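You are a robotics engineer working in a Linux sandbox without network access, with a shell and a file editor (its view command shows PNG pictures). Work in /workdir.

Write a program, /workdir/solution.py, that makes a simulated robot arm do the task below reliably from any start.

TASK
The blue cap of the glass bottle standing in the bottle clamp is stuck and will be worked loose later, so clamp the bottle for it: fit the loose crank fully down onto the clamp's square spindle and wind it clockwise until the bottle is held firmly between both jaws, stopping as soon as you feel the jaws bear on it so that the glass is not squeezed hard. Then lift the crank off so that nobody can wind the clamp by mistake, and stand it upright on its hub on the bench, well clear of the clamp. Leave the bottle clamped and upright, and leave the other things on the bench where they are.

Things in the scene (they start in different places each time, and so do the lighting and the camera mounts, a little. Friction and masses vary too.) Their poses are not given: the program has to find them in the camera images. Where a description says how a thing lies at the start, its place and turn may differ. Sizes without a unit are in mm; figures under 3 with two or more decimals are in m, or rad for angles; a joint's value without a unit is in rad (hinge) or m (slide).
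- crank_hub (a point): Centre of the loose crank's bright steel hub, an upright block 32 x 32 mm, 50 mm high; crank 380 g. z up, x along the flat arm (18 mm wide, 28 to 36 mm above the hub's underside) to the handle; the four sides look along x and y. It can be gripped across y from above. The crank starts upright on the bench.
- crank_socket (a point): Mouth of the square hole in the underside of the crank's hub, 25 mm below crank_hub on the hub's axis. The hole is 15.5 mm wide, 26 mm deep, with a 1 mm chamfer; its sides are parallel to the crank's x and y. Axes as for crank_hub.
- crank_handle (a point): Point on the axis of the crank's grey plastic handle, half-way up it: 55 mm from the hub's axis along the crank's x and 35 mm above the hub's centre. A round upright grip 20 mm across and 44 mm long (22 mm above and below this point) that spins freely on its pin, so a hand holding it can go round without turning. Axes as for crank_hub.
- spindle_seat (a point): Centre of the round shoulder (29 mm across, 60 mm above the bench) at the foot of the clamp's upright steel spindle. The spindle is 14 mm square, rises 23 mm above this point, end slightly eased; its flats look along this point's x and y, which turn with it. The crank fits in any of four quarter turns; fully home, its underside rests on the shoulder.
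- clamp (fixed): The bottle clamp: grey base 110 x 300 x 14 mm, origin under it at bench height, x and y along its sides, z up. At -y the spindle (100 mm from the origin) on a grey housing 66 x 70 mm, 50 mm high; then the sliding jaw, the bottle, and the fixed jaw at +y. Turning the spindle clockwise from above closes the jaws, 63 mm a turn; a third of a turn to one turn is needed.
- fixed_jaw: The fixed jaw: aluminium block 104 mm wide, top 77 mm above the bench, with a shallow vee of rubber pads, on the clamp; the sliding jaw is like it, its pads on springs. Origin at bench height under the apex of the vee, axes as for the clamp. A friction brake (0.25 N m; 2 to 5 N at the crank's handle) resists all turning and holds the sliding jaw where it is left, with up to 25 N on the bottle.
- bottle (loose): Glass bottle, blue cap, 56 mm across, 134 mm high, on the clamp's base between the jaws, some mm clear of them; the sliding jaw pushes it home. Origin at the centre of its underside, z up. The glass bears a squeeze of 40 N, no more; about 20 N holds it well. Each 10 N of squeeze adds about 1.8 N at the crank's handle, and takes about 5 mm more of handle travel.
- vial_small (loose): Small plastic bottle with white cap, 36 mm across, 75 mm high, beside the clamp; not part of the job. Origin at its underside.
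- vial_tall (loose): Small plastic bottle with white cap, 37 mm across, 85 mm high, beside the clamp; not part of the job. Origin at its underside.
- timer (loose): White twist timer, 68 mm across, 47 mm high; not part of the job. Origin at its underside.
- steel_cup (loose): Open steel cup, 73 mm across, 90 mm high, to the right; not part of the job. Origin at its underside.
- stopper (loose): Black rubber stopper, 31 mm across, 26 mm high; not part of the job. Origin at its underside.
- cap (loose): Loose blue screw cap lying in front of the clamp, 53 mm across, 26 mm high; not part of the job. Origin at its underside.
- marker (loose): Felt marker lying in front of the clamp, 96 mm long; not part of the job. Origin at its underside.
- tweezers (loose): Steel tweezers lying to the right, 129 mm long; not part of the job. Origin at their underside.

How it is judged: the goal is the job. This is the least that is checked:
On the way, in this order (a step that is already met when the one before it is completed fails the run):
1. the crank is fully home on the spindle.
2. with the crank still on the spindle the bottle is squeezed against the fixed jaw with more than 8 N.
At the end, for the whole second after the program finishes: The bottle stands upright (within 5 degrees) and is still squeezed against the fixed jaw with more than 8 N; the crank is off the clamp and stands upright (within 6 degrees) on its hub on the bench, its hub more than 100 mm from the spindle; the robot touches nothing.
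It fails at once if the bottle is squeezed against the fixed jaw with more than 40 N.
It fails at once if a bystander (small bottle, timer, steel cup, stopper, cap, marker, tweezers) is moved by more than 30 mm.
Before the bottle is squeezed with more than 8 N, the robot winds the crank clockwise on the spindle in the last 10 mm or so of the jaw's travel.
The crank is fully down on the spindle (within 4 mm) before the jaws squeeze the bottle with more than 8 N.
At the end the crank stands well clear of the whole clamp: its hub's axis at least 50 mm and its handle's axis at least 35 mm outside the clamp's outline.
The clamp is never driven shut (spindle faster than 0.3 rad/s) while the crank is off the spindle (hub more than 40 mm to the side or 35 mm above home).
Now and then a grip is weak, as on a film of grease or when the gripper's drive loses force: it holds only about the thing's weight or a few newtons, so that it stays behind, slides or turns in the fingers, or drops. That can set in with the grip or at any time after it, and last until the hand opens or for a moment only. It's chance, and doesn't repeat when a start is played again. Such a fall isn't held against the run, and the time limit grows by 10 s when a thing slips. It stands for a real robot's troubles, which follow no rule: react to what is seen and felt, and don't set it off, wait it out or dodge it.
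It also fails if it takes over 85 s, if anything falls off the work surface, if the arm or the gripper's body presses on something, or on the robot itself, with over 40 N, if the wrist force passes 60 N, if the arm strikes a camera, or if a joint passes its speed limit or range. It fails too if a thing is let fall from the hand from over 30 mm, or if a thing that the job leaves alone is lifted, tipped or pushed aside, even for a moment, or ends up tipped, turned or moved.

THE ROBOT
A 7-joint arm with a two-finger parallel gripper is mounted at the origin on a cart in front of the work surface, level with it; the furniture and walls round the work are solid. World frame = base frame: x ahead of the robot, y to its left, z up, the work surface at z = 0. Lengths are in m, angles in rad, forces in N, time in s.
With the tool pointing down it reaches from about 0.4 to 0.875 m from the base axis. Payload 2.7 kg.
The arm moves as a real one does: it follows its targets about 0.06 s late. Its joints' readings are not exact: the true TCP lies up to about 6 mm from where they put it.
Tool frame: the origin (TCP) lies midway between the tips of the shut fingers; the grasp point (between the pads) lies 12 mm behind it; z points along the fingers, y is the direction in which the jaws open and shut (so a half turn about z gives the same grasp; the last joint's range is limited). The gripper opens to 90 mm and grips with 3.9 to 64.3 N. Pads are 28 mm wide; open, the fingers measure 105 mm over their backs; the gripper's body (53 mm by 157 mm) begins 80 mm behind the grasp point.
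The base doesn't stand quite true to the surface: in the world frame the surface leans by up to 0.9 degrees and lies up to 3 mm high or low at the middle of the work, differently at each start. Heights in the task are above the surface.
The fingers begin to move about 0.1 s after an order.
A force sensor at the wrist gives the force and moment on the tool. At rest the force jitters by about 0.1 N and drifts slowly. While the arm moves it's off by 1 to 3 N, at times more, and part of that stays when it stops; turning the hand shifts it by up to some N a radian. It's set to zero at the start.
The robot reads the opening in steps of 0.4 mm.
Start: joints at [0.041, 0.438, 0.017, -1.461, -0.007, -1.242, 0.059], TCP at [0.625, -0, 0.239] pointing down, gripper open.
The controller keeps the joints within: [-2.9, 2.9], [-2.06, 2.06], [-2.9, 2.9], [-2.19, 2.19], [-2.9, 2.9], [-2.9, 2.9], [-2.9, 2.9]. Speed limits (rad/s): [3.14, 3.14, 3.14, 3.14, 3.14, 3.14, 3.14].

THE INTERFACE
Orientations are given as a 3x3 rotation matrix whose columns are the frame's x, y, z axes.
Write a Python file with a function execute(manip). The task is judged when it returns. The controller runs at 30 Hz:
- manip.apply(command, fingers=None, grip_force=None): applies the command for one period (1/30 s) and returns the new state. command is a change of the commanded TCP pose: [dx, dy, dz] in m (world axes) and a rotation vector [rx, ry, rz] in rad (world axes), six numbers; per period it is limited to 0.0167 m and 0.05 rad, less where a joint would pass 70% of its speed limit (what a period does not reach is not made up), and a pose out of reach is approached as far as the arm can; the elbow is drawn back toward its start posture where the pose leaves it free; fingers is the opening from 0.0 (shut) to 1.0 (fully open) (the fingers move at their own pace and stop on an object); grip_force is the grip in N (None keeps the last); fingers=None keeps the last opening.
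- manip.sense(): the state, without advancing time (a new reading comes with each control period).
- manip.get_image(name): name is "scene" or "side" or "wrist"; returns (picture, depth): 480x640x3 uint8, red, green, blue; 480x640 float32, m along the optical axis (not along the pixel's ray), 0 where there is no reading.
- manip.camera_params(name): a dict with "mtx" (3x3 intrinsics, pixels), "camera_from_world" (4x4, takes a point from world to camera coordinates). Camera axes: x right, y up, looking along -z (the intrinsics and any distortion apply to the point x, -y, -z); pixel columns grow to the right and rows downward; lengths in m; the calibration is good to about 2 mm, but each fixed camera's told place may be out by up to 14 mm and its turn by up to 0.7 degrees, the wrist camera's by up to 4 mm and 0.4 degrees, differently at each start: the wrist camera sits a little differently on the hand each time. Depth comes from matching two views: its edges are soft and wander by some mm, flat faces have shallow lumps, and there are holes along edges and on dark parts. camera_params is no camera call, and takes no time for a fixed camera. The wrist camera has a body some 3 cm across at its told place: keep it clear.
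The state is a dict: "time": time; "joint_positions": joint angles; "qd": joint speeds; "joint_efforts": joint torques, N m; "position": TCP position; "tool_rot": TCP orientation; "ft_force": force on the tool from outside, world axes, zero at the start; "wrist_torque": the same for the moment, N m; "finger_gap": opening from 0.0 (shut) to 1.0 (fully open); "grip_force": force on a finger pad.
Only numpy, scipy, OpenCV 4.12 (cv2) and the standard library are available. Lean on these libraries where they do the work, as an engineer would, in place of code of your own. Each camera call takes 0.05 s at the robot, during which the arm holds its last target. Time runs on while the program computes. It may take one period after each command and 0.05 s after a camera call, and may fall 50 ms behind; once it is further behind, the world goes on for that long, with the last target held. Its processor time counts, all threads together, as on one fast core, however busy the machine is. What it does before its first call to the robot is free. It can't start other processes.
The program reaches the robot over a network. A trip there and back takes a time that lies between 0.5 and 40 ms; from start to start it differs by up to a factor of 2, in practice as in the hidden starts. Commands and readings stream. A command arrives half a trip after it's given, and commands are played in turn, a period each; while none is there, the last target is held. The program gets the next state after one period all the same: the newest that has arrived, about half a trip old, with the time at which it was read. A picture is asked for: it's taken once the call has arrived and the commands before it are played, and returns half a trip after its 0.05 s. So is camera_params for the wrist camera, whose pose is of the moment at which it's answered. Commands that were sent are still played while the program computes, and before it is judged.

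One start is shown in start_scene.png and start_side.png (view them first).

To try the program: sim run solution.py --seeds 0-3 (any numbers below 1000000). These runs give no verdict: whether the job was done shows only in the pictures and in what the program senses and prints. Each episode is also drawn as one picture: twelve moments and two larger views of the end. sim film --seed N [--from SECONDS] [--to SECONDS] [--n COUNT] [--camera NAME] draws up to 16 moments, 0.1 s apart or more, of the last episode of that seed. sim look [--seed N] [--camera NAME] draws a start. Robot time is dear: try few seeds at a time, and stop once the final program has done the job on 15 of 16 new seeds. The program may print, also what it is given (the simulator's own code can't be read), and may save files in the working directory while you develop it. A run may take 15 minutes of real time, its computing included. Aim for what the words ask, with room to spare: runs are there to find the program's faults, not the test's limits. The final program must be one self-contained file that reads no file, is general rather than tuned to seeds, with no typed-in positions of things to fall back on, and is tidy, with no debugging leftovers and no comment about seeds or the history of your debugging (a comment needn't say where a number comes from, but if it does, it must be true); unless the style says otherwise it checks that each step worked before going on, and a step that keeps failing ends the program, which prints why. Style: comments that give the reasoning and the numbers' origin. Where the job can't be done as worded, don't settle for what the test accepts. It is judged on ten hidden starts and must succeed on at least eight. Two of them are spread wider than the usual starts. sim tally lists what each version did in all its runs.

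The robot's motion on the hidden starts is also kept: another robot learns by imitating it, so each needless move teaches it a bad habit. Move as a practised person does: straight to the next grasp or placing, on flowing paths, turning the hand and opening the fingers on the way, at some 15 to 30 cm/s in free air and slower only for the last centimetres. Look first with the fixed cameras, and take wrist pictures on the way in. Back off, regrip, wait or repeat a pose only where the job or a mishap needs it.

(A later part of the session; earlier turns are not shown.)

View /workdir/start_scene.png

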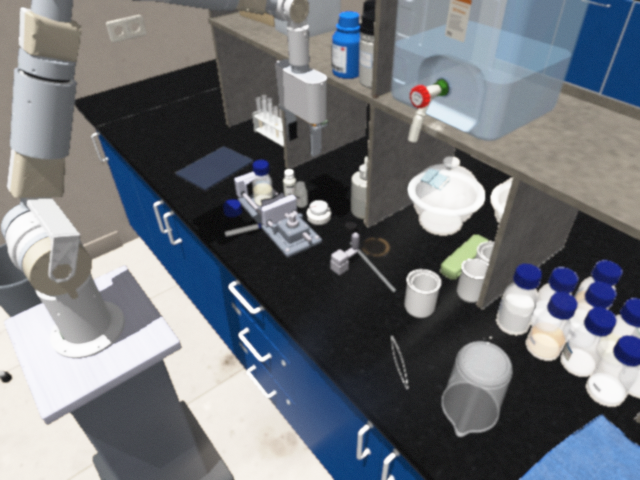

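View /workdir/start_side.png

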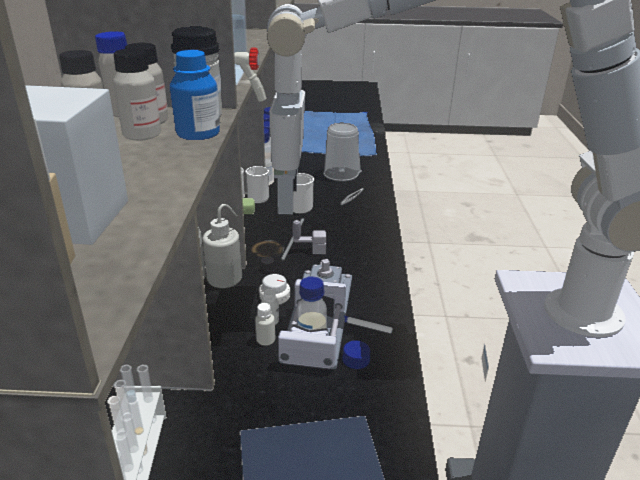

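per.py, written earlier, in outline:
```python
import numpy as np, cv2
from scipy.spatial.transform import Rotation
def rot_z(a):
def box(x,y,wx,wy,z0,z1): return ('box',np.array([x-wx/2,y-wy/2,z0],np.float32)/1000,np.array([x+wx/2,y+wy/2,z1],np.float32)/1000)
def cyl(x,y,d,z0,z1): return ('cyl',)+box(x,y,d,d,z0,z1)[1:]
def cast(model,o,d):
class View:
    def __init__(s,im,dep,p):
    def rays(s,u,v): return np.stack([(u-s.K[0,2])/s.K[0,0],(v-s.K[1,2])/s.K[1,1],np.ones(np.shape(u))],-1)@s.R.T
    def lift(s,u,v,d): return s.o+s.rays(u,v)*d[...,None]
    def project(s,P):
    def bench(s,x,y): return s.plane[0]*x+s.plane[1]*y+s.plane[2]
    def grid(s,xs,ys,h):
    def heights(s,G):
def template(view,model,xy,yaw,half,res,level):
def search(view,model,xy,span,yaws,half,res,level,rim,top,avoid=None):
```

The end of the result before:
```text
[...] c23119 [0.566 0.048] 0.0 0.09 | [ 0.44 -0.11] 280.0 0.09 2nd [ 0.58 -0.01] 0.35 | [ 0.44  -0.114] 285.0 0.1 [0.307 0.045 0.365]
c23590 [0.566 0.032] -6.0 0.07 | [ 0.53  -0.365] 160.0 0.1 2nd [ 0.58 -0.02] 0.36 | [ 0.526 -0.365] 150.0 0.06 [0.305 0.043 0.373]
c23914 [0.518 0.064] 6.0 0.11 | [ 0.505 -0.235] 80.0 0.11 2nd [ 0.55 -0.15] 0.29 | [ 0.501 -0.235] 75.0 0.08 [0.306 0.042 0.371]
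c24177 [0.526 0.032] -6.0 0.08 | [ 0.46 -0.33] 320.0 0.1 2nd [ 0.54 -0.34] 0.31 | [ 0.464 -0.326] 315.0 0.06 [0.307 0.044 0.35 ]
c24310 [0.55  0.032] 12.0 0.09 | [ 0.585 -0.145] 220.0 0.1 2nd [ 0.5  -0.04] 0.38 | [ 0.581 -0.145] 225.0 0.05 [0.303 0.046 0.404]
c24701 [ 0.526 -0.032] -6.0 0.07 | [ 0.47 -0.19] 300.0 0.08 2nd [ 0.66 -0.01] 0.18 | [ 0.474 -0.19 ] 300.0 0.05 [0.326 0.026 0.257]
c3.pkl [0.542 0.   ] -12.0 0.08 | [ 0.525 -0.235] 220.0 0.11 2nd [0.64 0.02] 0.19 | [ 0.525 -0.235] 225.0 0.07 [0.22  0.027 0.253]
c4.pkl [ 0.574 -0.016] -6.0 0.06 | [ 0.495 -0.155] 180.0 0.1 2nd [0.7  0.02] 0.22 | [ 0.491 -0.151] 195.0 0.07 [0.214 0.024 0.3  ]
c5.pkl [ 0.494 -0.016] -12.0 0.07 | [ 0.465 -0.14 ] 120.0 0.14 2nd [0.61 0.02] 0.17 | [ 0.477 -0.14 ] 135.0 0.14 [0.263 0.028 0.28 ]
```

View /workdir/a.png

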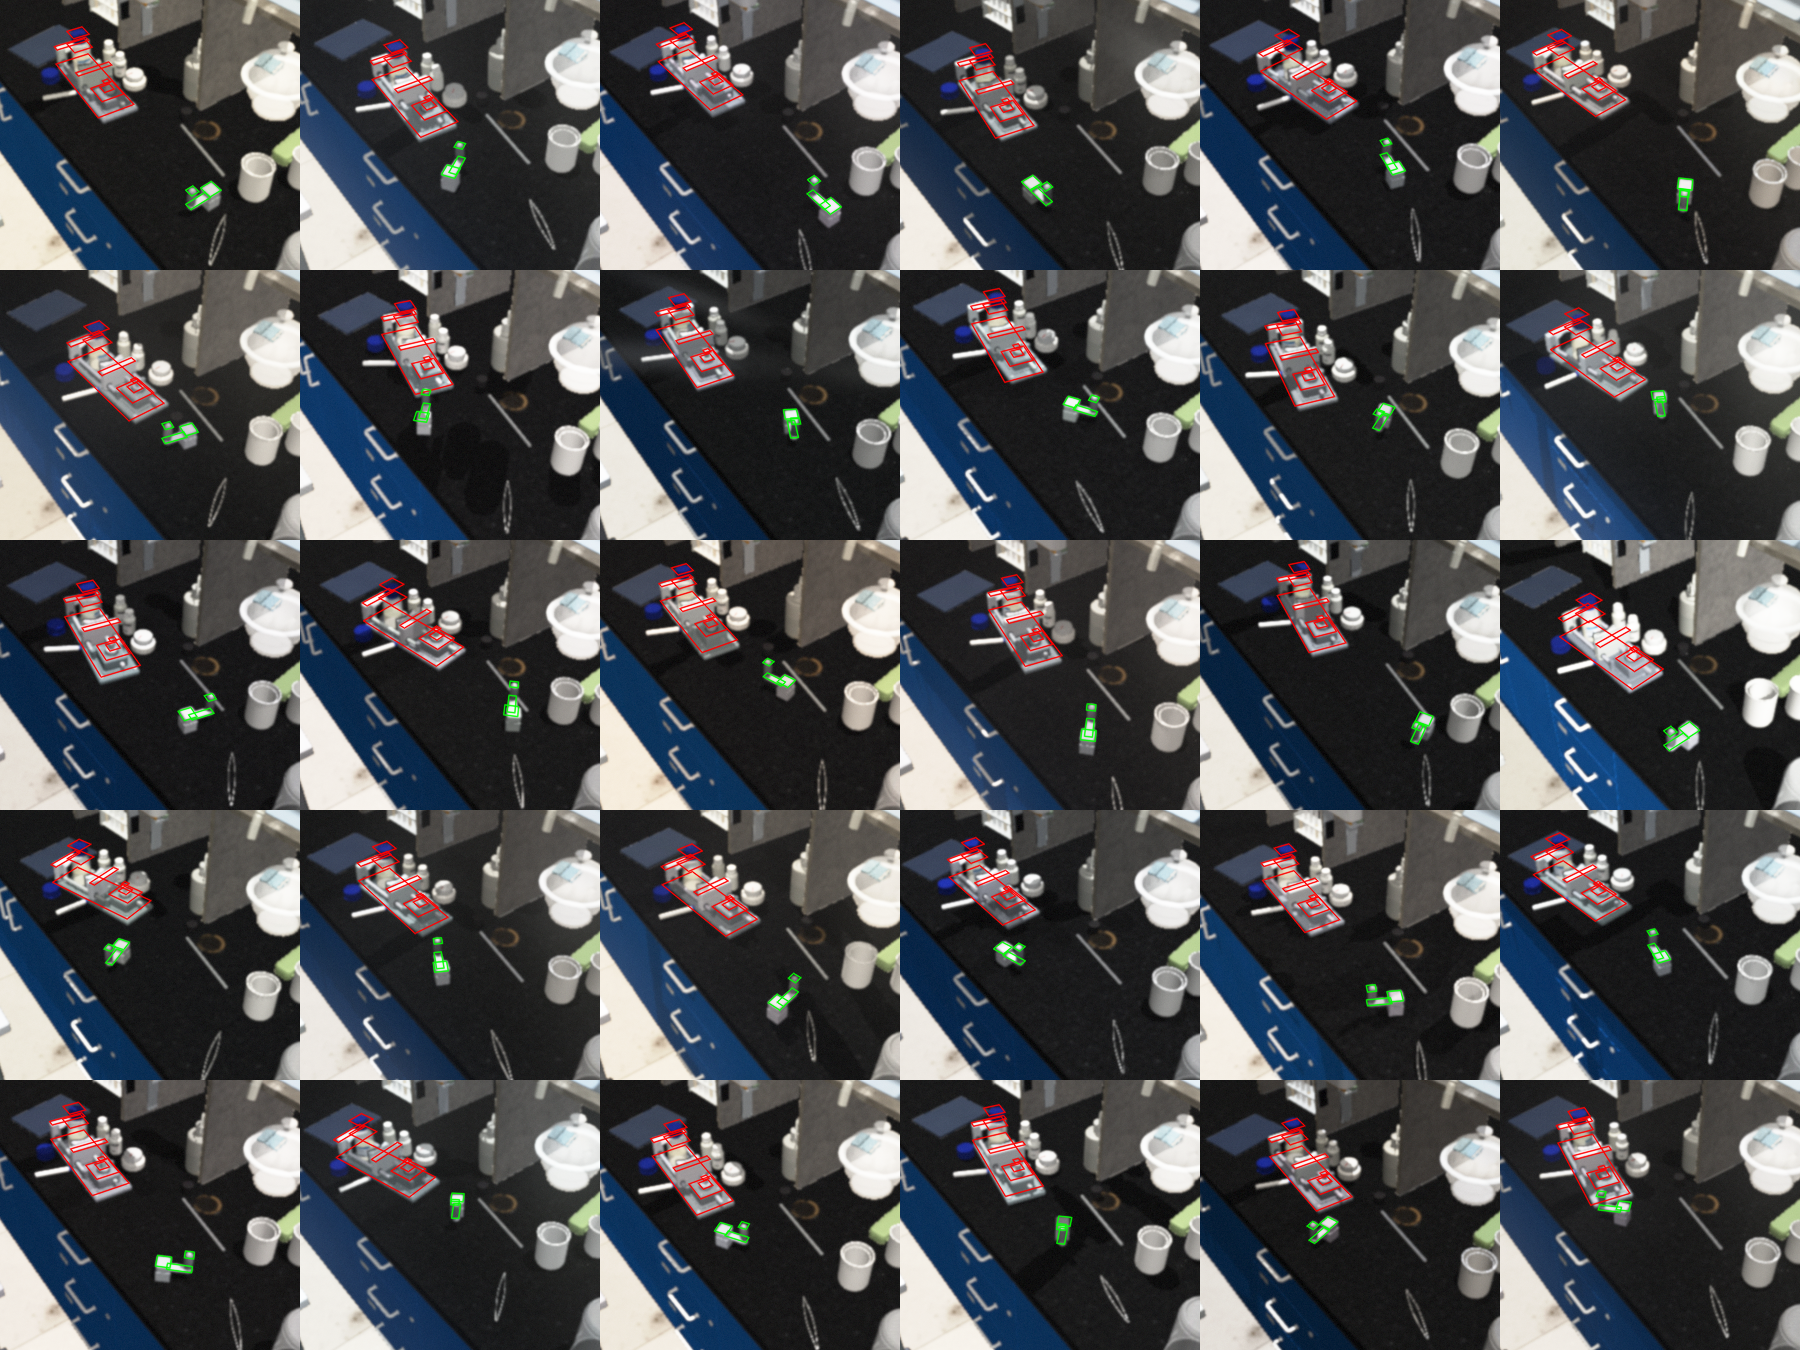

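```bash
cd /workdir; cat > mot.py <<'E'
DT=1/30
DOWN=np.diag([1.,-1,-1])
def wrap(a,p=2*np.pi): return (a+p/2)%p-p/2
class Arm:
    def __init__(s,m):
        s.m=m;s.st=m.sense();s.p=s.st['position'].copy();s.R=s.st['tool_rot'].copy();s.log=[];s.tag=''
    def step(s,p=None,R=None,**k):
        p=s.p if p is None else p;R=s.R if R is None else R
        s.st=s.m.apply(np.r_[p-s.p,Rotation.from_matrix(R@s.R.T).as_rotvec()],**k);s.p=np.array(p);s.R=R
        s.log.append((s.tag,s.p.copy(),s.R,s.st))
    def wait(s,t,**k):
        for _ in range(round(t/DT)): s.step(**k)
    def move(s,pts,yaw=None,v=.25,**k):
        P=np.array([s.p]+list(pts));R0=s.R;w=Rotation.from_matrix((R0 if yaw is None else rot_z(yaw)@DOWN)@R0.T).as_rotvec()
        from scipy.interpolate import BPoly
        u=np.linspace(0,1,100);C=BPoly(P[:,None,:],[0,1])(u);L=np.r_[0,np.cumsum(np.linalg.norm(np.diff(C,axis=0),axis=1))]
        T=max(1.5*L[-1]/v,1.5*np.linalg.norm(w)/1.3,np.sqrt(6*L[-1]/1.),.2);n=int(np.ceil(T/DT))
        for i in range(1,n+1):
            x=i/n;f=x*x*(3-2*x)
            s.step(np.array([np.interp(f*L[-1],L,C[:,j]) for j in range(3)]),Rotation.from_rotvec(w*f).as_matrix()@R0,**k)
E
cat > ex.py <<'E'
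import pickle,time
def execute(m):
    a=Arm(m);shots={}
    def look(c,n):
        im,dep=m.get_image(c);p=m.camera_params(c);shots[n]=(im,dep,p,m.sense(),a.p.copy());return View(im,dep,p)
    v=look('scene','scene')
    yaws=np.radians(np.arange(-36,37,6.))
    c=best(*search(v,CLAMP,np.array([.55,0]),(.15,.2),yaws,.3,.008,.04,.016,.2),yaws)
    def av(X,Y):
        q=(np.stack([X,Y],-1)-c[0])@rot_z(c[1])[:2,:2];return (abs(q[...,0])<.06)&(abs(q[...,1]-.1)<.155)
    yaws=np.radians(np.arange(0,360,20.))
    k=best(*search(v,CRANK,np.array([.55,-.25]),(.17,.27),yaws,.11,.005,.035,.012,.2,av),yaws)
    w=look('wrist','w0');yaws=c[1]+np.radians(np.arange(-8,9,2.))
    c2=best(*search(w,CLAMP,c[0],(.04,.04),yaws,.3,.004,.04,.012,.16),yaws);print(c,c2);c=c2
    psi=wrap(k[1],np.pi);a.move([np.r_[k[0],.24],np.r_[k[0],.13]],psi);a.wait(.15)
    w=look('wrist','crank');yaws=k[1]+np.radians(np.arange(-24,25,3.))
    k2=best(*search(w,CRANK,k[0],(.04,.04),yaws,.09,.0015,.05,.008,.1),yaws);print(k,k2);k=k2
    psi=psi+wrap(k[1]-psi,np.pi);front=abs(wrap(k[1]-psi))<1;zb=w.bench(*k[0])
    a.tag='down';a.move([np.r_[k[0],.09],np.r_[k[0],zb+.017]],psi,v=.15,fingers=.7)
    a.tag='close';a.wait(.8,fingers=0,grip_force=50);print(a.st['finger_gap']*90,a.st['grip_force'])
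    look('wrist','held0')
    a.tag='lift';psi=psi*.3
    off=rot_z(psi)@np.array([.03,.04 if front else 0,0])
    g=np.r_[c[0],.12]-off
    a.move([np.r_[k[0],.15],g+[0,-.03,.01],g],psi);a.tag='look';a.wait(.2);look('wrist','sp1');look('scene','sc1');look('side','si1')
    a.move([np.r_[c[0],.12]-rot_z(psi)@np.array([.045,.045,0])]);a.wait(.2);look('wrist','sp2')
    a.move([np.r_[c[0],.12]-rot_z(psi)@np.array([.02,.05,0])]);a.wait(.2);look('wrist','sp3')
    n=time.time_ns()%10**12;print(n,front)
    pickle.dump(dict(shots=shots,log=a.log,c=c,k=k,front=front),open('/workdir/d/e%d.pkl'%n,'wb'))
E
cat per.py mot.py ex.py > x.py; sim run x.py --seeds 0-7; ls pics
```

```text
seed 0: ran (9.66 s, 0.39 s of it while the program computed)
  peaks (forces smoothed over 0.04 s; joint_speed as a share of its limit): {'wrist_N': 4.83, 'joint_speed': 0.26}
  printed:
    (array([ 0.518, -0.096]), np.float64(-0.10471975511965978), np.float32(0.0791413)) (array([ 0.51, -0.08]), np.float64(-0.10471975511965978), np.float32(0.28523114))
    (array([ 0.42, -0.3 ]), np.float64(0.3490658503988659), np.float32(0.1056998)) (array([ 0.4305, -0.294 ]), np.float64(0.5061454830783556), np.float32(0.03917249))
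    31.87566964285714 49.66455730609596
    474798454397 True
seed 1: ran (11.35 s, 0.38 s of it while the program computed)
  peaks (forces smoothed over 0.04 s; joint_speed as a share of its limit): {'wrist_N': 9.31, 'joint_speed': 0.14}
  printed:
    (array([0.558, 0.04 ]), np.float64(-0.10471975511965978), np.float32(0.06819346)) (array([0.55 , 0.028]), np.float64(-0.0698131700797732), np.float32(0.10341656))
    (array([ 0.55, -0.4 ]), np.float64(3.141592653589793), np.float32(0.090716615)) (array([ 0.5395, -0.3925]), np.float64(3.141592653589793), np.float32(0.06736777))
    31.87566964285714 49.89954390912317
    478635152533 False
seed 2: ran (9.45 s, 0.36 s of it while the program computed)
  peaks (forces smoothed over 0.04 s; joint_speed as a share of its limit): {'wrist_N': 4.94, 'joint_speed': 0.31}
  printed:
    (array([0.542, 0.   ]), np.float64(-0.20943951023931956), np.float32(0.081174776)) (array([ 0.53 , -0.024]), np.float64(-0.24434609527920614), np.float32(0.108260274))
    (array([ 0.525, -0.235]), np.float64(3.839724354387525), np.float32(0.10826307)) (array([ 0.5235, -0.244 ]), np.float64(4.049163864626845), np.float32(0.034297466))
    31.87566964285714 49.77284023887478
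    478044165729 False
seed 3: ran (9.5 s, 0.47 s of it while the program computed)
  peaks (forces smoothed over 0.04 s; joint_speed as a share of its limit): {'wrist_N': 4.97, 'joint_speed': 0.31}
  printed:
    (array([ 0.486, -0.024]), np.float64(-0.20943951023931956), np.float32(0.08444747)) (array([ 0.486, -0.02 ]), np.float64(-0.24434609527920614), np.float32(0.2722161))
    (array([ 0.585, -0.225]), np.float64(3.839724354387525), np.float32(0.06831294)) (array([ 0.585, -0.222]), np.float64(3.839724354387525), np.float32(0.045230176))
    31.87566964285714 49.70495894551277
    471782751294 False
seed 4: ran (8.78 s, 0.38 s of it while the program computed)
  peaks (forces smoothed over 0.04 s; joint_speed as a share of its limit): {'wrist_N': 11.44, 'joint_speed': 0.19}
  printed:
    (array([ 0.494, -0.016]), np.float64(-0.20943951023931956), np.float32(0.07211001)) (array([ 0.51 , -0.004]), np.float64(-0.24434609527920614), np.float32(0.17508276))
    (array([ 0.465, -0.14 ]), np.float64(2.0943951023931953), np.float32(0.14058957)) (array([ 0.483 , -0.1355]), np.float64(2.0943951023931953), np.float32(0.06925864))
    31.87566964285714 50.00102777034044
    511741294424 False
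seed 5: ran (9.11 s, 0.62 s of it while the program computed)
  peaks (forces smoothed over 0.04 s; joint_speed as a share of its limit): {'wrist_N': 5.13, 'joint_speed': 0.19}
  printed:
    (array([ 0.574, -0.016]), np.float64(-0.10471975511965978), np.float32(0.05947291)) (array([ 0.582, -0.004]), np.float64(-0.10471975511965978), np.float32(0.09855294))
    (array([ 0.495, -0.155]), np.float64(3.141592653589793), np.float32(0.10220806)) (array([ 0.4965, -0.146 ]), np.float64(3.3510321638291125), np.float32(0.07513882))
    31.87566964285714 49.482617182075046
    509666108050 False
seed 6: ran (11.74 s, 0.44 s of it while the program computed)
  peaks (forces smoothed over 0.04 s; joint_speed as a share of its limit): {'wrist_N': 4.69, 'joint_speed': 0.33}
  printed:
    (array([0.59 , 0.064]), np.float64(0.0), np.float32(0.10983091)) (array([0.586, 0.052]), np.float64(0.0), np.float32(0.1319183))
    (array([ 0.535, -0.455]), np.float64(1.3962634015954636), np.float32(0.17146596)) (array([ 0.541, -0.449]), np.float64(1.5533430342749532), np.float32(0.028896835))
    31.87566964285714 49.78316227925177
    521399677849 True
seed 7: ran (10.17 s, 0.38 s of it while the program computed)
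  peaks (forces smoothed over 0.04 s; joint_speed as a share of its limit): {'wrist_N': 4.74, 'joint_speed': 0.44}
  printed:
    (array([ 0.51 , -0.032]), np.float64(-0.20943951023931956), np.float32(0.08055754)) (array([ 0.514, -0.028]), np.float64(-0.10471975511965978), np.float32(0.28568834))
    (array([ 0.41 , -0.285]), np.float64(4.537856055185257), np.float32(0.104682535)) (array([ 0.41  , -0.2775]), np.float64(4.747295565424577), np.float32(0.042364992))
    31.87566964285714 49.99960010871291
    528408625871 False
seed 0 drawn, picture: /workdir/pics/film_38_0.png
seed 1 drawn, picture: /workdir/pics/film_38_1.png
seed 2 drawn, picture: /workdir/pics/film_38_2.png
seed 3 drawn, picture: /workdir/pics/film_38_3.png
seed 4 drawn, picture: /workdir/pics/film_38_4.png
seed 5 drawn, picture: /workdir/pics/film_38_5.png
seed 6 drawn, picture: /workdir/pics/film_38_6.png
seed 7 drawn, picture: /workdir/pics/film_38_7.png
8 run
film_38_0.png
film_38_1.png
film_38_2.png
film_38_3.png
film_38_4.png
film_38_5.png
film_38_6.png
film_38_7.png
```

```bash
cd /workdir; cat > v5.py <<'E'
from per import *
import pickle,glob
A=[];B=[]
for f in sorted(glob.glob('d/e*.pkl')):
    o=pickle.load(open(f,'rb'));S=o['shots']
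    A.append(np.hstack([cv2.resize(S[n][0][:400,100:560,::-1],None,fx=.85,fy=.85) for n in('crank','sp1','sp2','sp3')]))
    r=[]
    for n in('sp1','sp2','sp3'):
        v=View(*S[n][:3]);c=o['c'][0];u=v.project(np.r_[c,v.bench(*c)+.07])[0].astype(int)
        sl=np.s_[u[1]-45:u[1]+45,u[0]-45:u[0]+45];vv,uu=np.mgrid[:480,:640];P=v.lift(uu,vv,v.dep);h=P[...,2]-v.bench(*c)
        hc=cv2.applyColorMap((np.clip((h-.04)/.05,0,1)*255).astype(np.uint8),cv2.COLORMAP_TURBO);hc[v.dep==0]=0
        r+=[cv2.resize(v.im[sl][...,::-1],None,fx=3,fy=3,interpolation=cv2.INTER_CUBIC),cv2.resize(hc[sl],None,fx=3,fy=3,interpolation=0)]
    B.append(np.hstack(r))
cv2.imwrite('a.png',np.vstack(A[:4]));cv2.imwrite('c.png',np.vstack(A[4:]));cv2.imwrite('b.png',np.vstack(B))
E
python3 v5.py
```

View /workdir/a.png

View /workdir/b.png

View /workdir/pics/film_38_4.png

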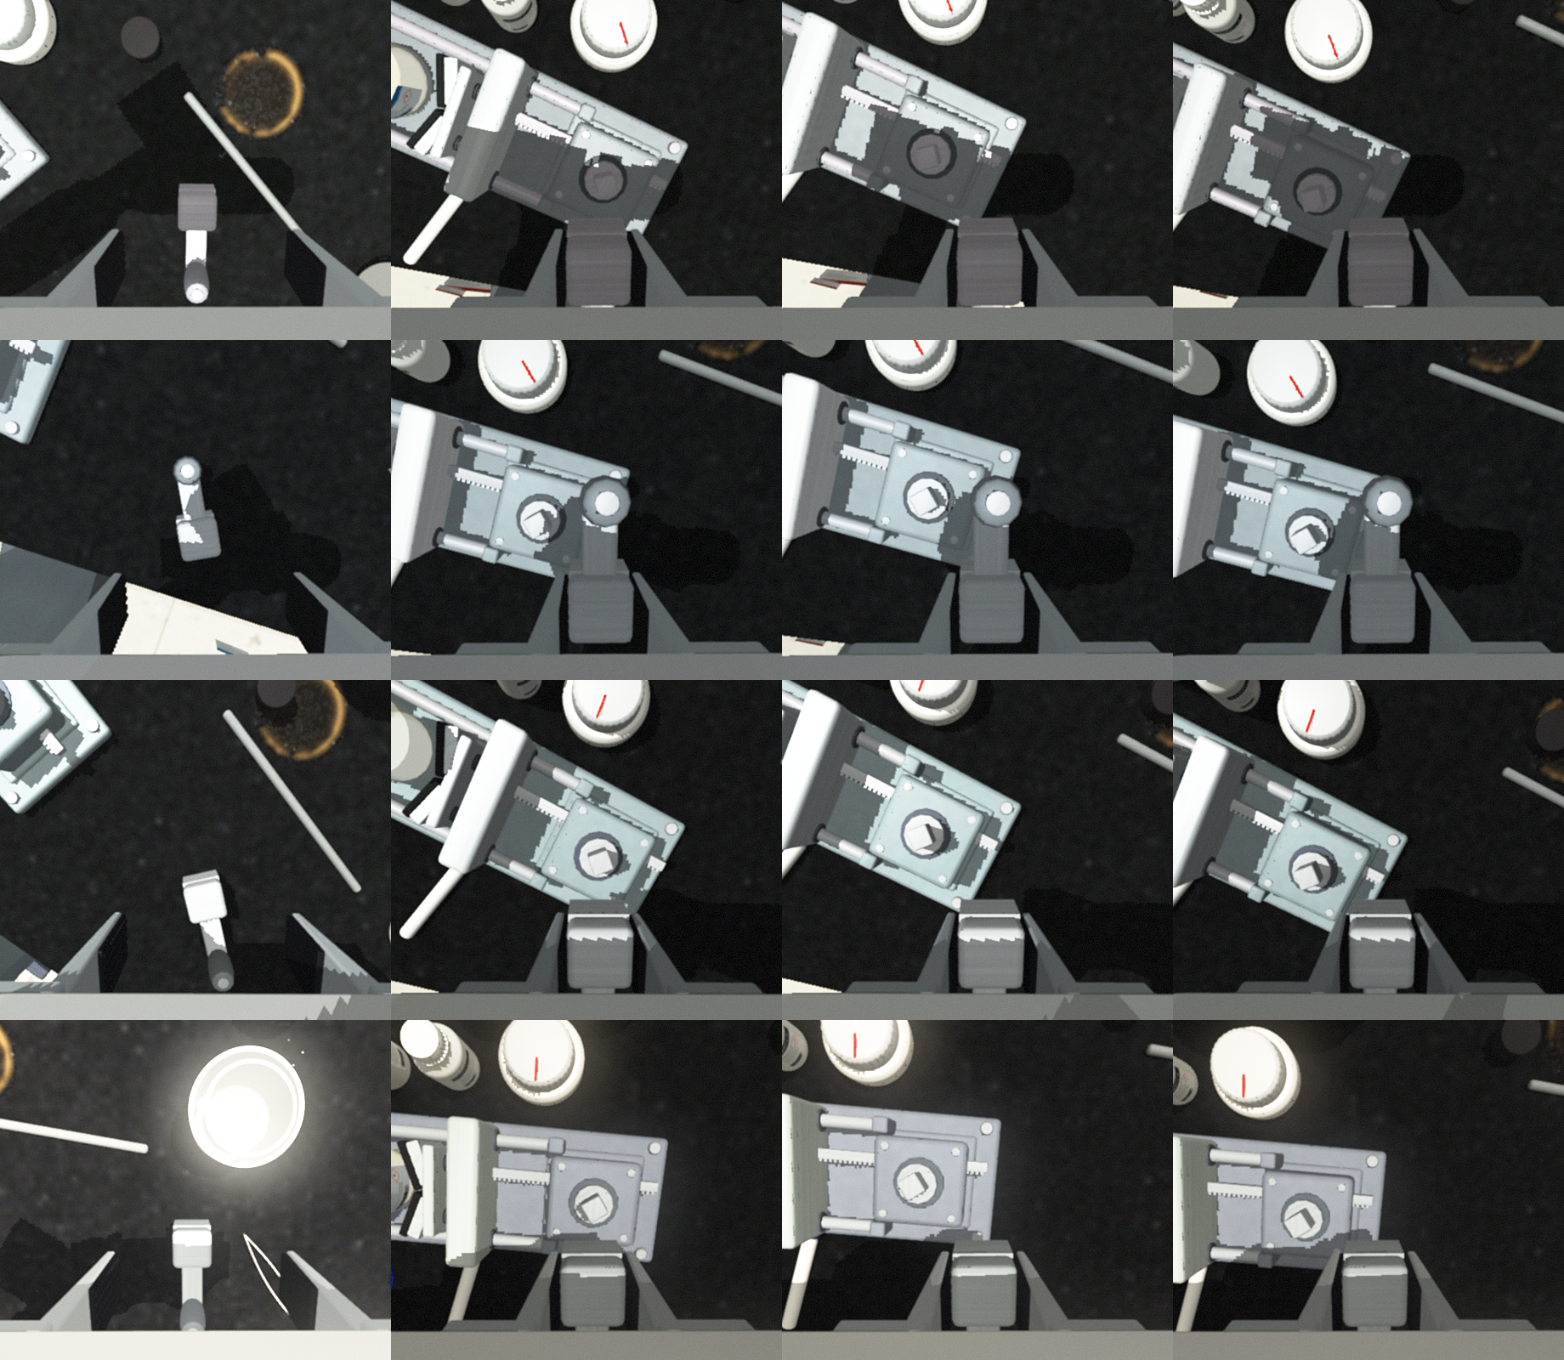

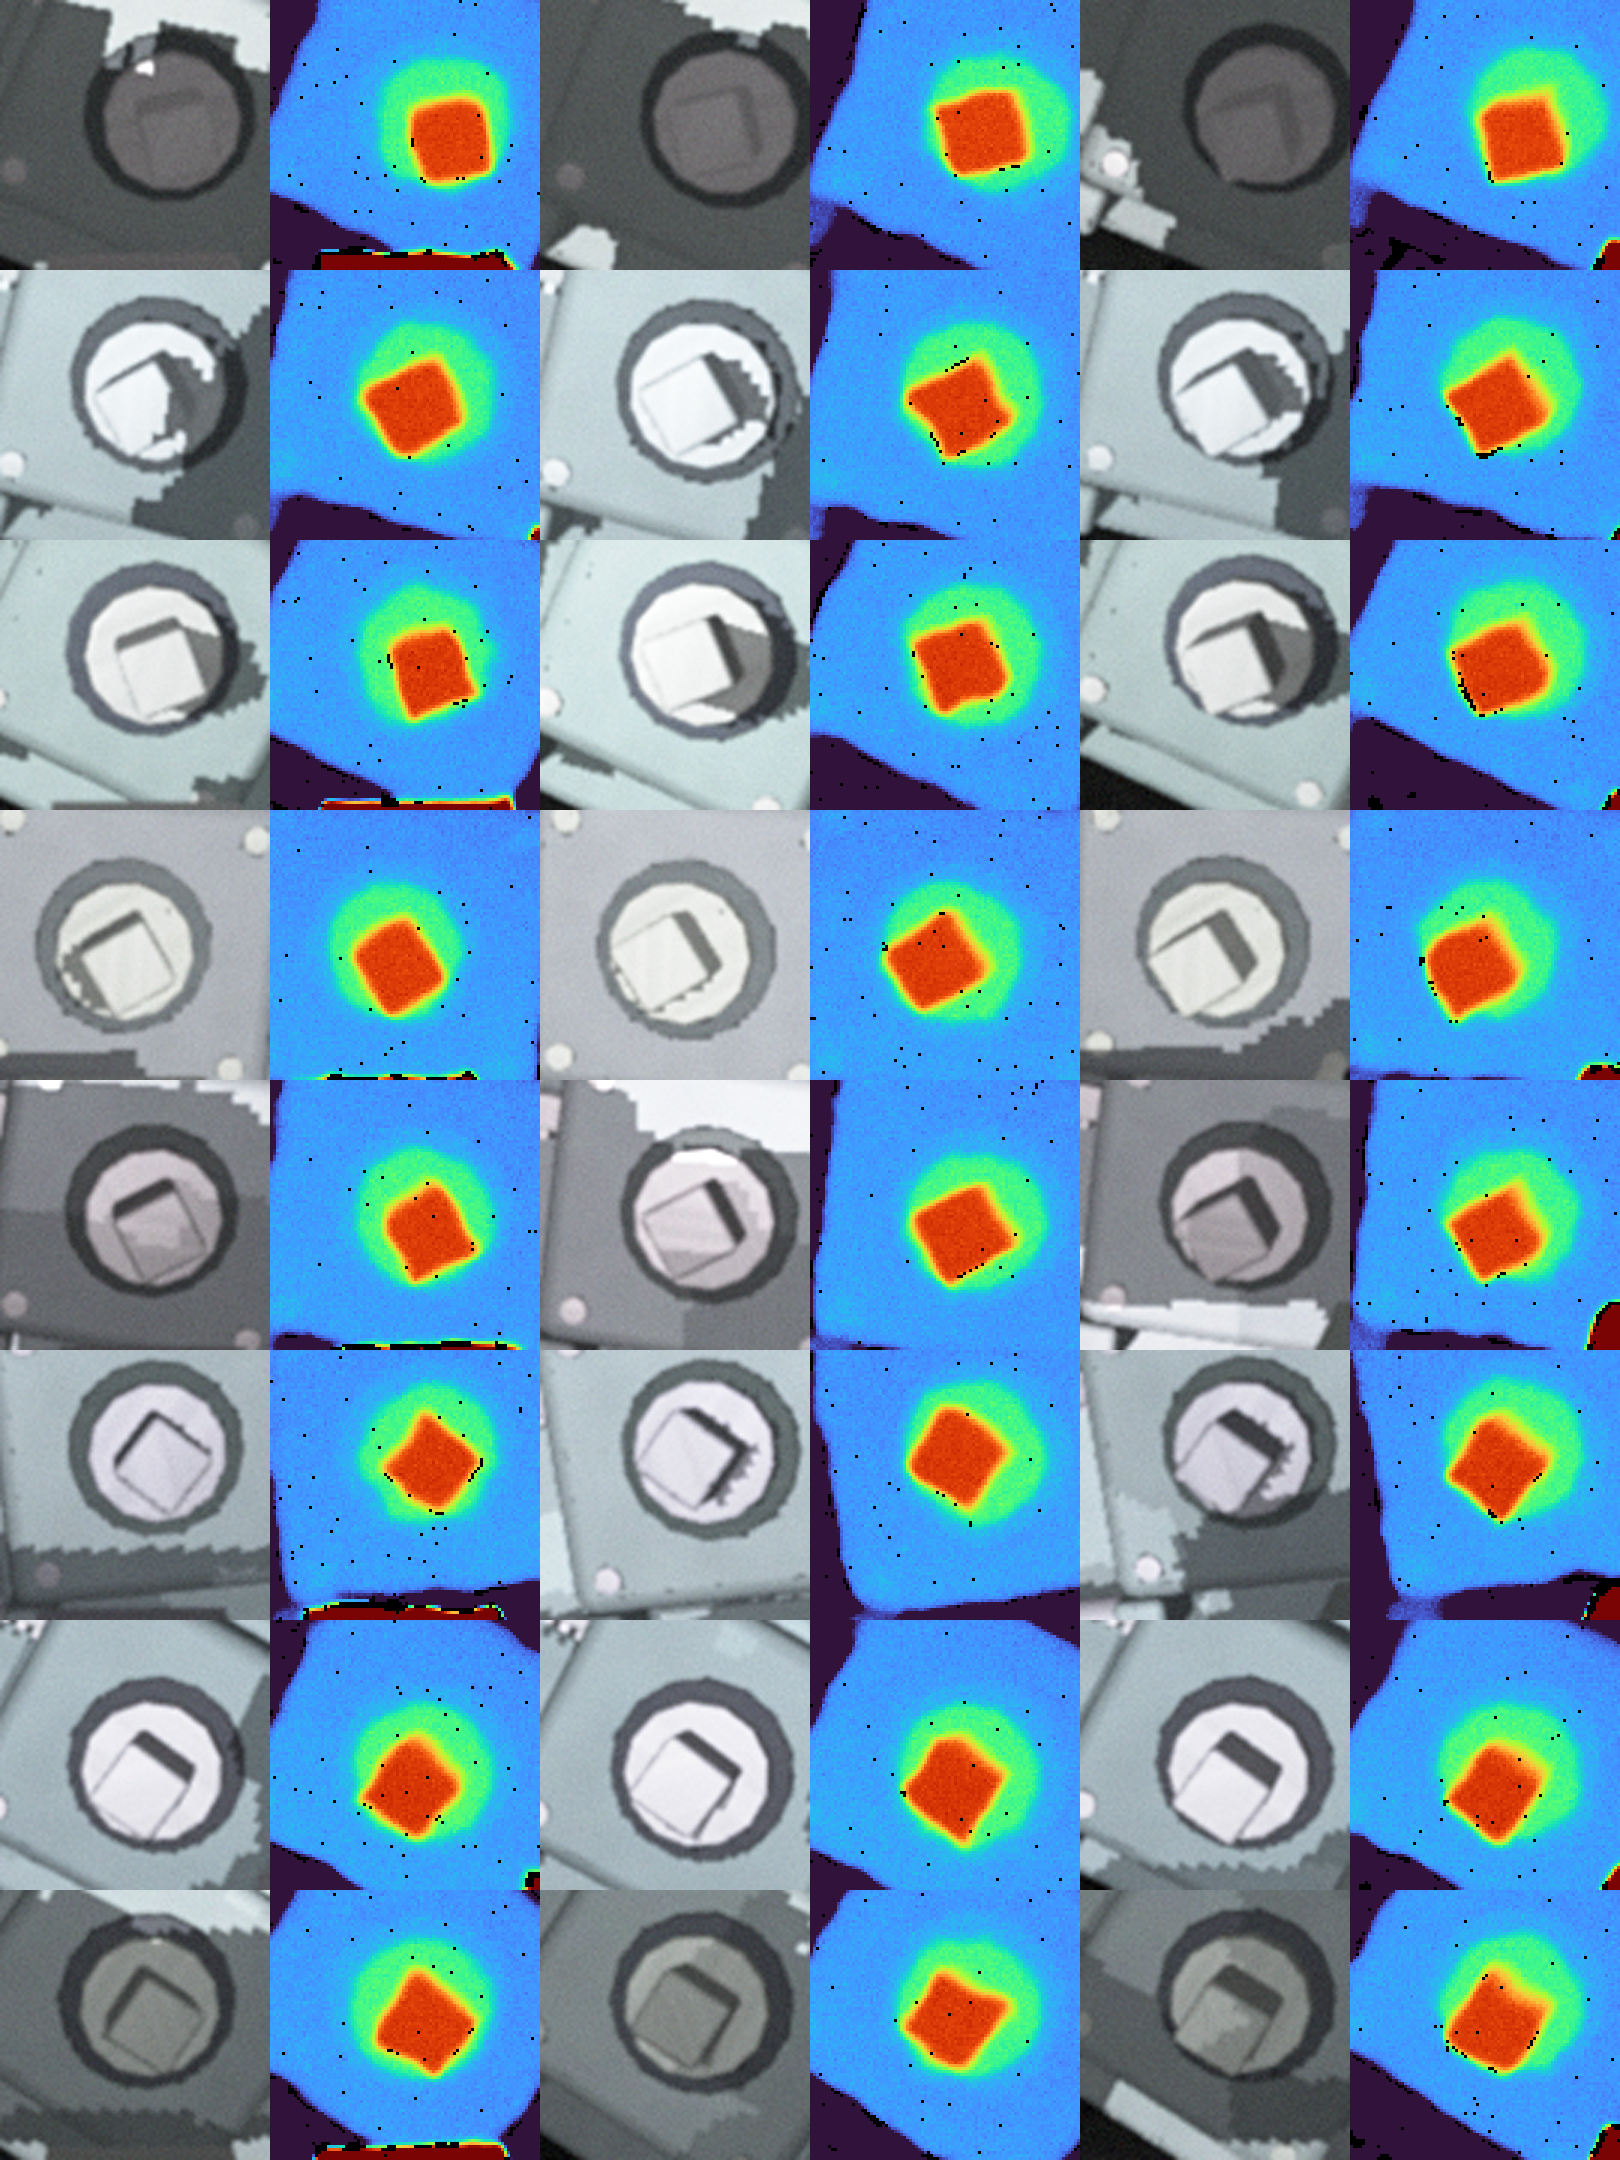

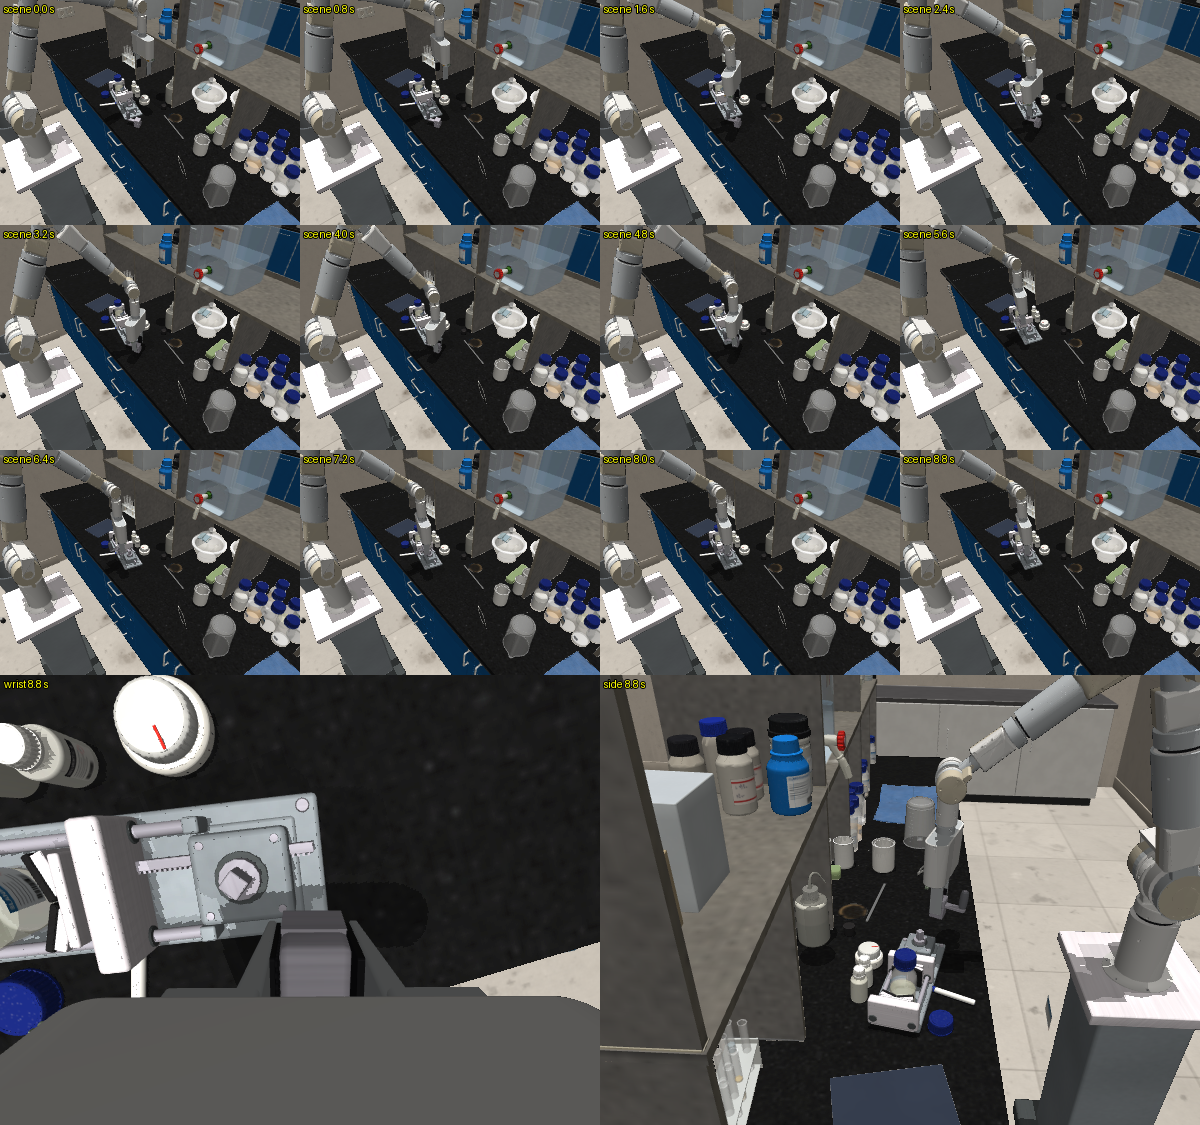

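```bash
cd /workdir; cat > plot.py <<'E'
import numpy as np,cv2
def plot(t,ys,names,w=1500,h=220,marks=()):
    out=[]
    for y,n in zip(ys,names):
        y=np.array(y,float).reshape(len(t),-1);im=np.full((h,w,3),255,np.uint8);lo,hi=np.nanmin(y),np.nanmax(y)+1e-9
        X=lambda a:60+(a-t[0])/(t[-1]-t[0])*(w-70);Y=lambda a:h-15-(a-lo)/(hi-lo)*(h-30)
        st=10**np.floor(np.log10((hi-lo)/2.5));st*=1 if (hi-lo)/st<10 else 2 if (hi-lo)/st<20 else 5
        for g in np.arange(np.ceil(lo/st),hi/st)*st: cv2.line(im,(60,int(Y(g))),(w,int(Y(g))),(220,)*3);cv2.putText(im,'%.4g'%g,(2,int(Y(g))+4),0,.4,(0,0,0))
        for g in range(int(t[0])+1,int(t[-1])+1): cv2.line(im,(int(X(g)),0),(int(X(g)),h),(220,)*3);cv2.putText(im,str(g),(int(X(g)),h-2),0,.4,(0,0,0))
        for a,s in marks: cv2.putText(im,s,(int(X(a)),24),0,.4,(150,0,150))
        for j in range(y.shape[1]): cv2.polylines(im,[(np.c_[X(np.array(t)),Y(y[:,j])]*16).astype(np.int32)],False,[(0,0,255),(0,150,0),(255,0,0),(0,0,0)][j%4],1,cv2.LINE_AA,4)
        cv2.putText(im,n,(70,12),0,.45,(0,0,0));out.append(im)
    return np.vstack(out)
E
cat > v6.py <<'E'
from per import *
from plot import plot
import pickle,glob
B=[];A=[]
for f in sorted(glob.glob('d/e*.pkl')):
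    o=pickle.load(open(f,'rb'));S=o['shots'];n='sp1'
    v=View(*S[n][:3]);sl=np.s_[180:380,250:410];vv,uu=np.mgrid[:480,:640];P=v.lift(uu,vv,v.dep);h=P[...,2]-S[n][3]['position'][2]
    hc=cv2.applyColorMap((np.clip((h+.03)/.1,0,1)*255).astype(np.uint8),cv2.COLORMAP_TURBO);hc[v.dep==0]=0
    B.append(cv2.resize(np.hstack([v.im[sl][...,::-1],hc[sl]]),None,fx=1.5,fy=1.5))
    L=o['log'];t=[l[3]['time'] for l in L]
    print(f,[ (k,(View(*S[k][:3]).plane*1000).round(1)) for k in('w0','crank','sp1','sp2')])
    if len(A)<3: A.append(plot(t,[[l[3]['ft_force'] for l in L],[(l[3]['position']-l[1])*1000 for l in L]],['F','err'],h=170))
    print('rest err',[((S[k][3]['position']-S[k][4])*1000).round(1) for k in('crank','held0','sp1','sp2','sp3')])
cv2.imwrite('a.png',np.vstack([np.hstack(B[:4]),np.hstack(B[4:])]));cv2.imwrite('b.png',np.vstack(A))
E
python3 v6.py
```

View /workdir/a.png

View /workdir/b.png

```text
d/e471782751294.pkl [('w0', array([-3.2, 11.9,  2.4])), ('crank', array([-0.9, 15. ,  1.7])), ('sp1', array([-2.4, 11.3, -0.9])), ('sp2', array([-1.4, 13. , -0.9]))]
rest err [array([ 1.5, -0.6,  3. ]), array([-0.6,  0.4,  0.4]), array([1.5, 0.6, 2.9]), array([-1.9, -1.3, -0.2]), array([ 1.6, -0.4,  0.6])]
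d/e474798454397.pkl [('w0', array([-16.8,  18.4,  13.1])), ('crank', array([-13.3,  25. ,  13.4])), ('sp1', array([-15.9,  21.2,  12.1])), ('sp2', array([-14.8,  20.9,  11.9]))]
rest err [array([-0. , -0.4,  0.8]), array([0.2, 0.2, 0.3]), array([ 1. , -0.3,  2.9]), array([-0. ,  1.4, -0.4]), array([ 1.1, -0.7,  1.6])]
d/e478044165729.pkl [('w0', array([-13. ,  12.2,   5.4])), ('crank', array([-6.7, 18.1,  2.4])), ('sp1', array([-10.9,  12.4,   2.6])), ('sp2', array([-10.4,  13.8,   2.6]))]
rest err [array([ 1.2, -0.2,  2. ]), array([-0.8,  0.5,  0.3]), array([1. , 0.5, 1.4]), array([ 0.3, -1.8,  1.5]), array([ 1.6, -0.2,  0.6])]
d/e478635152533.pkl [('w0', array([-29.8,   5.6,  17.1])), ('crank', array([-24.1,  13.4,  17.5])), ('sp1', array([-30. ,   3.5,  14.7])), ('sp2', array([-29.4,   4.8,  14.8]))]
rest err [array([1. , 0.1, 0.6]), array([ 0.6, -0.5,  0.1]), array([0.1, 2.5, 1. ]), array([-0.1, -1.5,  0.5]), array([ 1. , -0.6,  1.5])]
d/e509666108050.pkl [('w0', array([-15.2,  17.2,   6.4])), ('crank', array([-13. ,  20.8,   4.6])), ('sp1', array([-14.2,  16.9,   4.7])), ('sp2', array([-13.4,  18. ,   4.7]))]
rest err [array([-0.5, -1.9,  1.9]), array([-0.5,  0.3,  0.5]), array([-0.3, -0.6,  1.5]), array([ 0.8, -0.8,  0.9]), array([1. , 0.1, 1.4])]
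d/e511741294424.pkl [('w0', array([-26.3,   3.2,  11.9])), ('crank', array([-21.6,   7.8,   8.8])), ('sp1', array([-26.3,   1.9,   9.7])), ('sp2', array([-25.2,   3.9,   9.6]))]
rest err [array([-0.2, -2.7,  3.2]), array([ 0.8,  0.5, -0.4]), array([0.3, 2.7, 2.1]), array([-0.6, -1.8,  0.7]), array([ 0.9, -0.6,  1.2])]
d/e521399677849.pkl [('w0', array([-28.5,   9.5,  18.4])), ('crank', array([-21.2,  13.4,  17.9])), ('sp1', array([-28.8,   7.7,  17.7])), ('sp2', array([-27.3,   8.5,  17.7]))]
rest err [array([ 0.4, -0.4,  1.2]), array([-0.2,  0.4,  0.3]), array([0.4, 0.5, 2.2]), array([-0.3, -0.3, -0.2]), array([ 1.6, -0.1,  1.7])]
d/e528408625871.pkl [('w0', array([-12.7,  15.2,  10. ])), ('crank', array([-2.9, 19.7,  3.8])), ('sp1', array([-9.5, 14.3,  6.1])), ('sp2', array([-9.7, 15.1,  6.5]))]
rest err [array([ 0.1, -1.1,  2.2]), array([-0.3,  0.4,  0.4]), array([1.1, 0.2, 2.6]), array([1.1, 0.1, 0.3]), array([ 1.7, -0.3,  0.9])]
```

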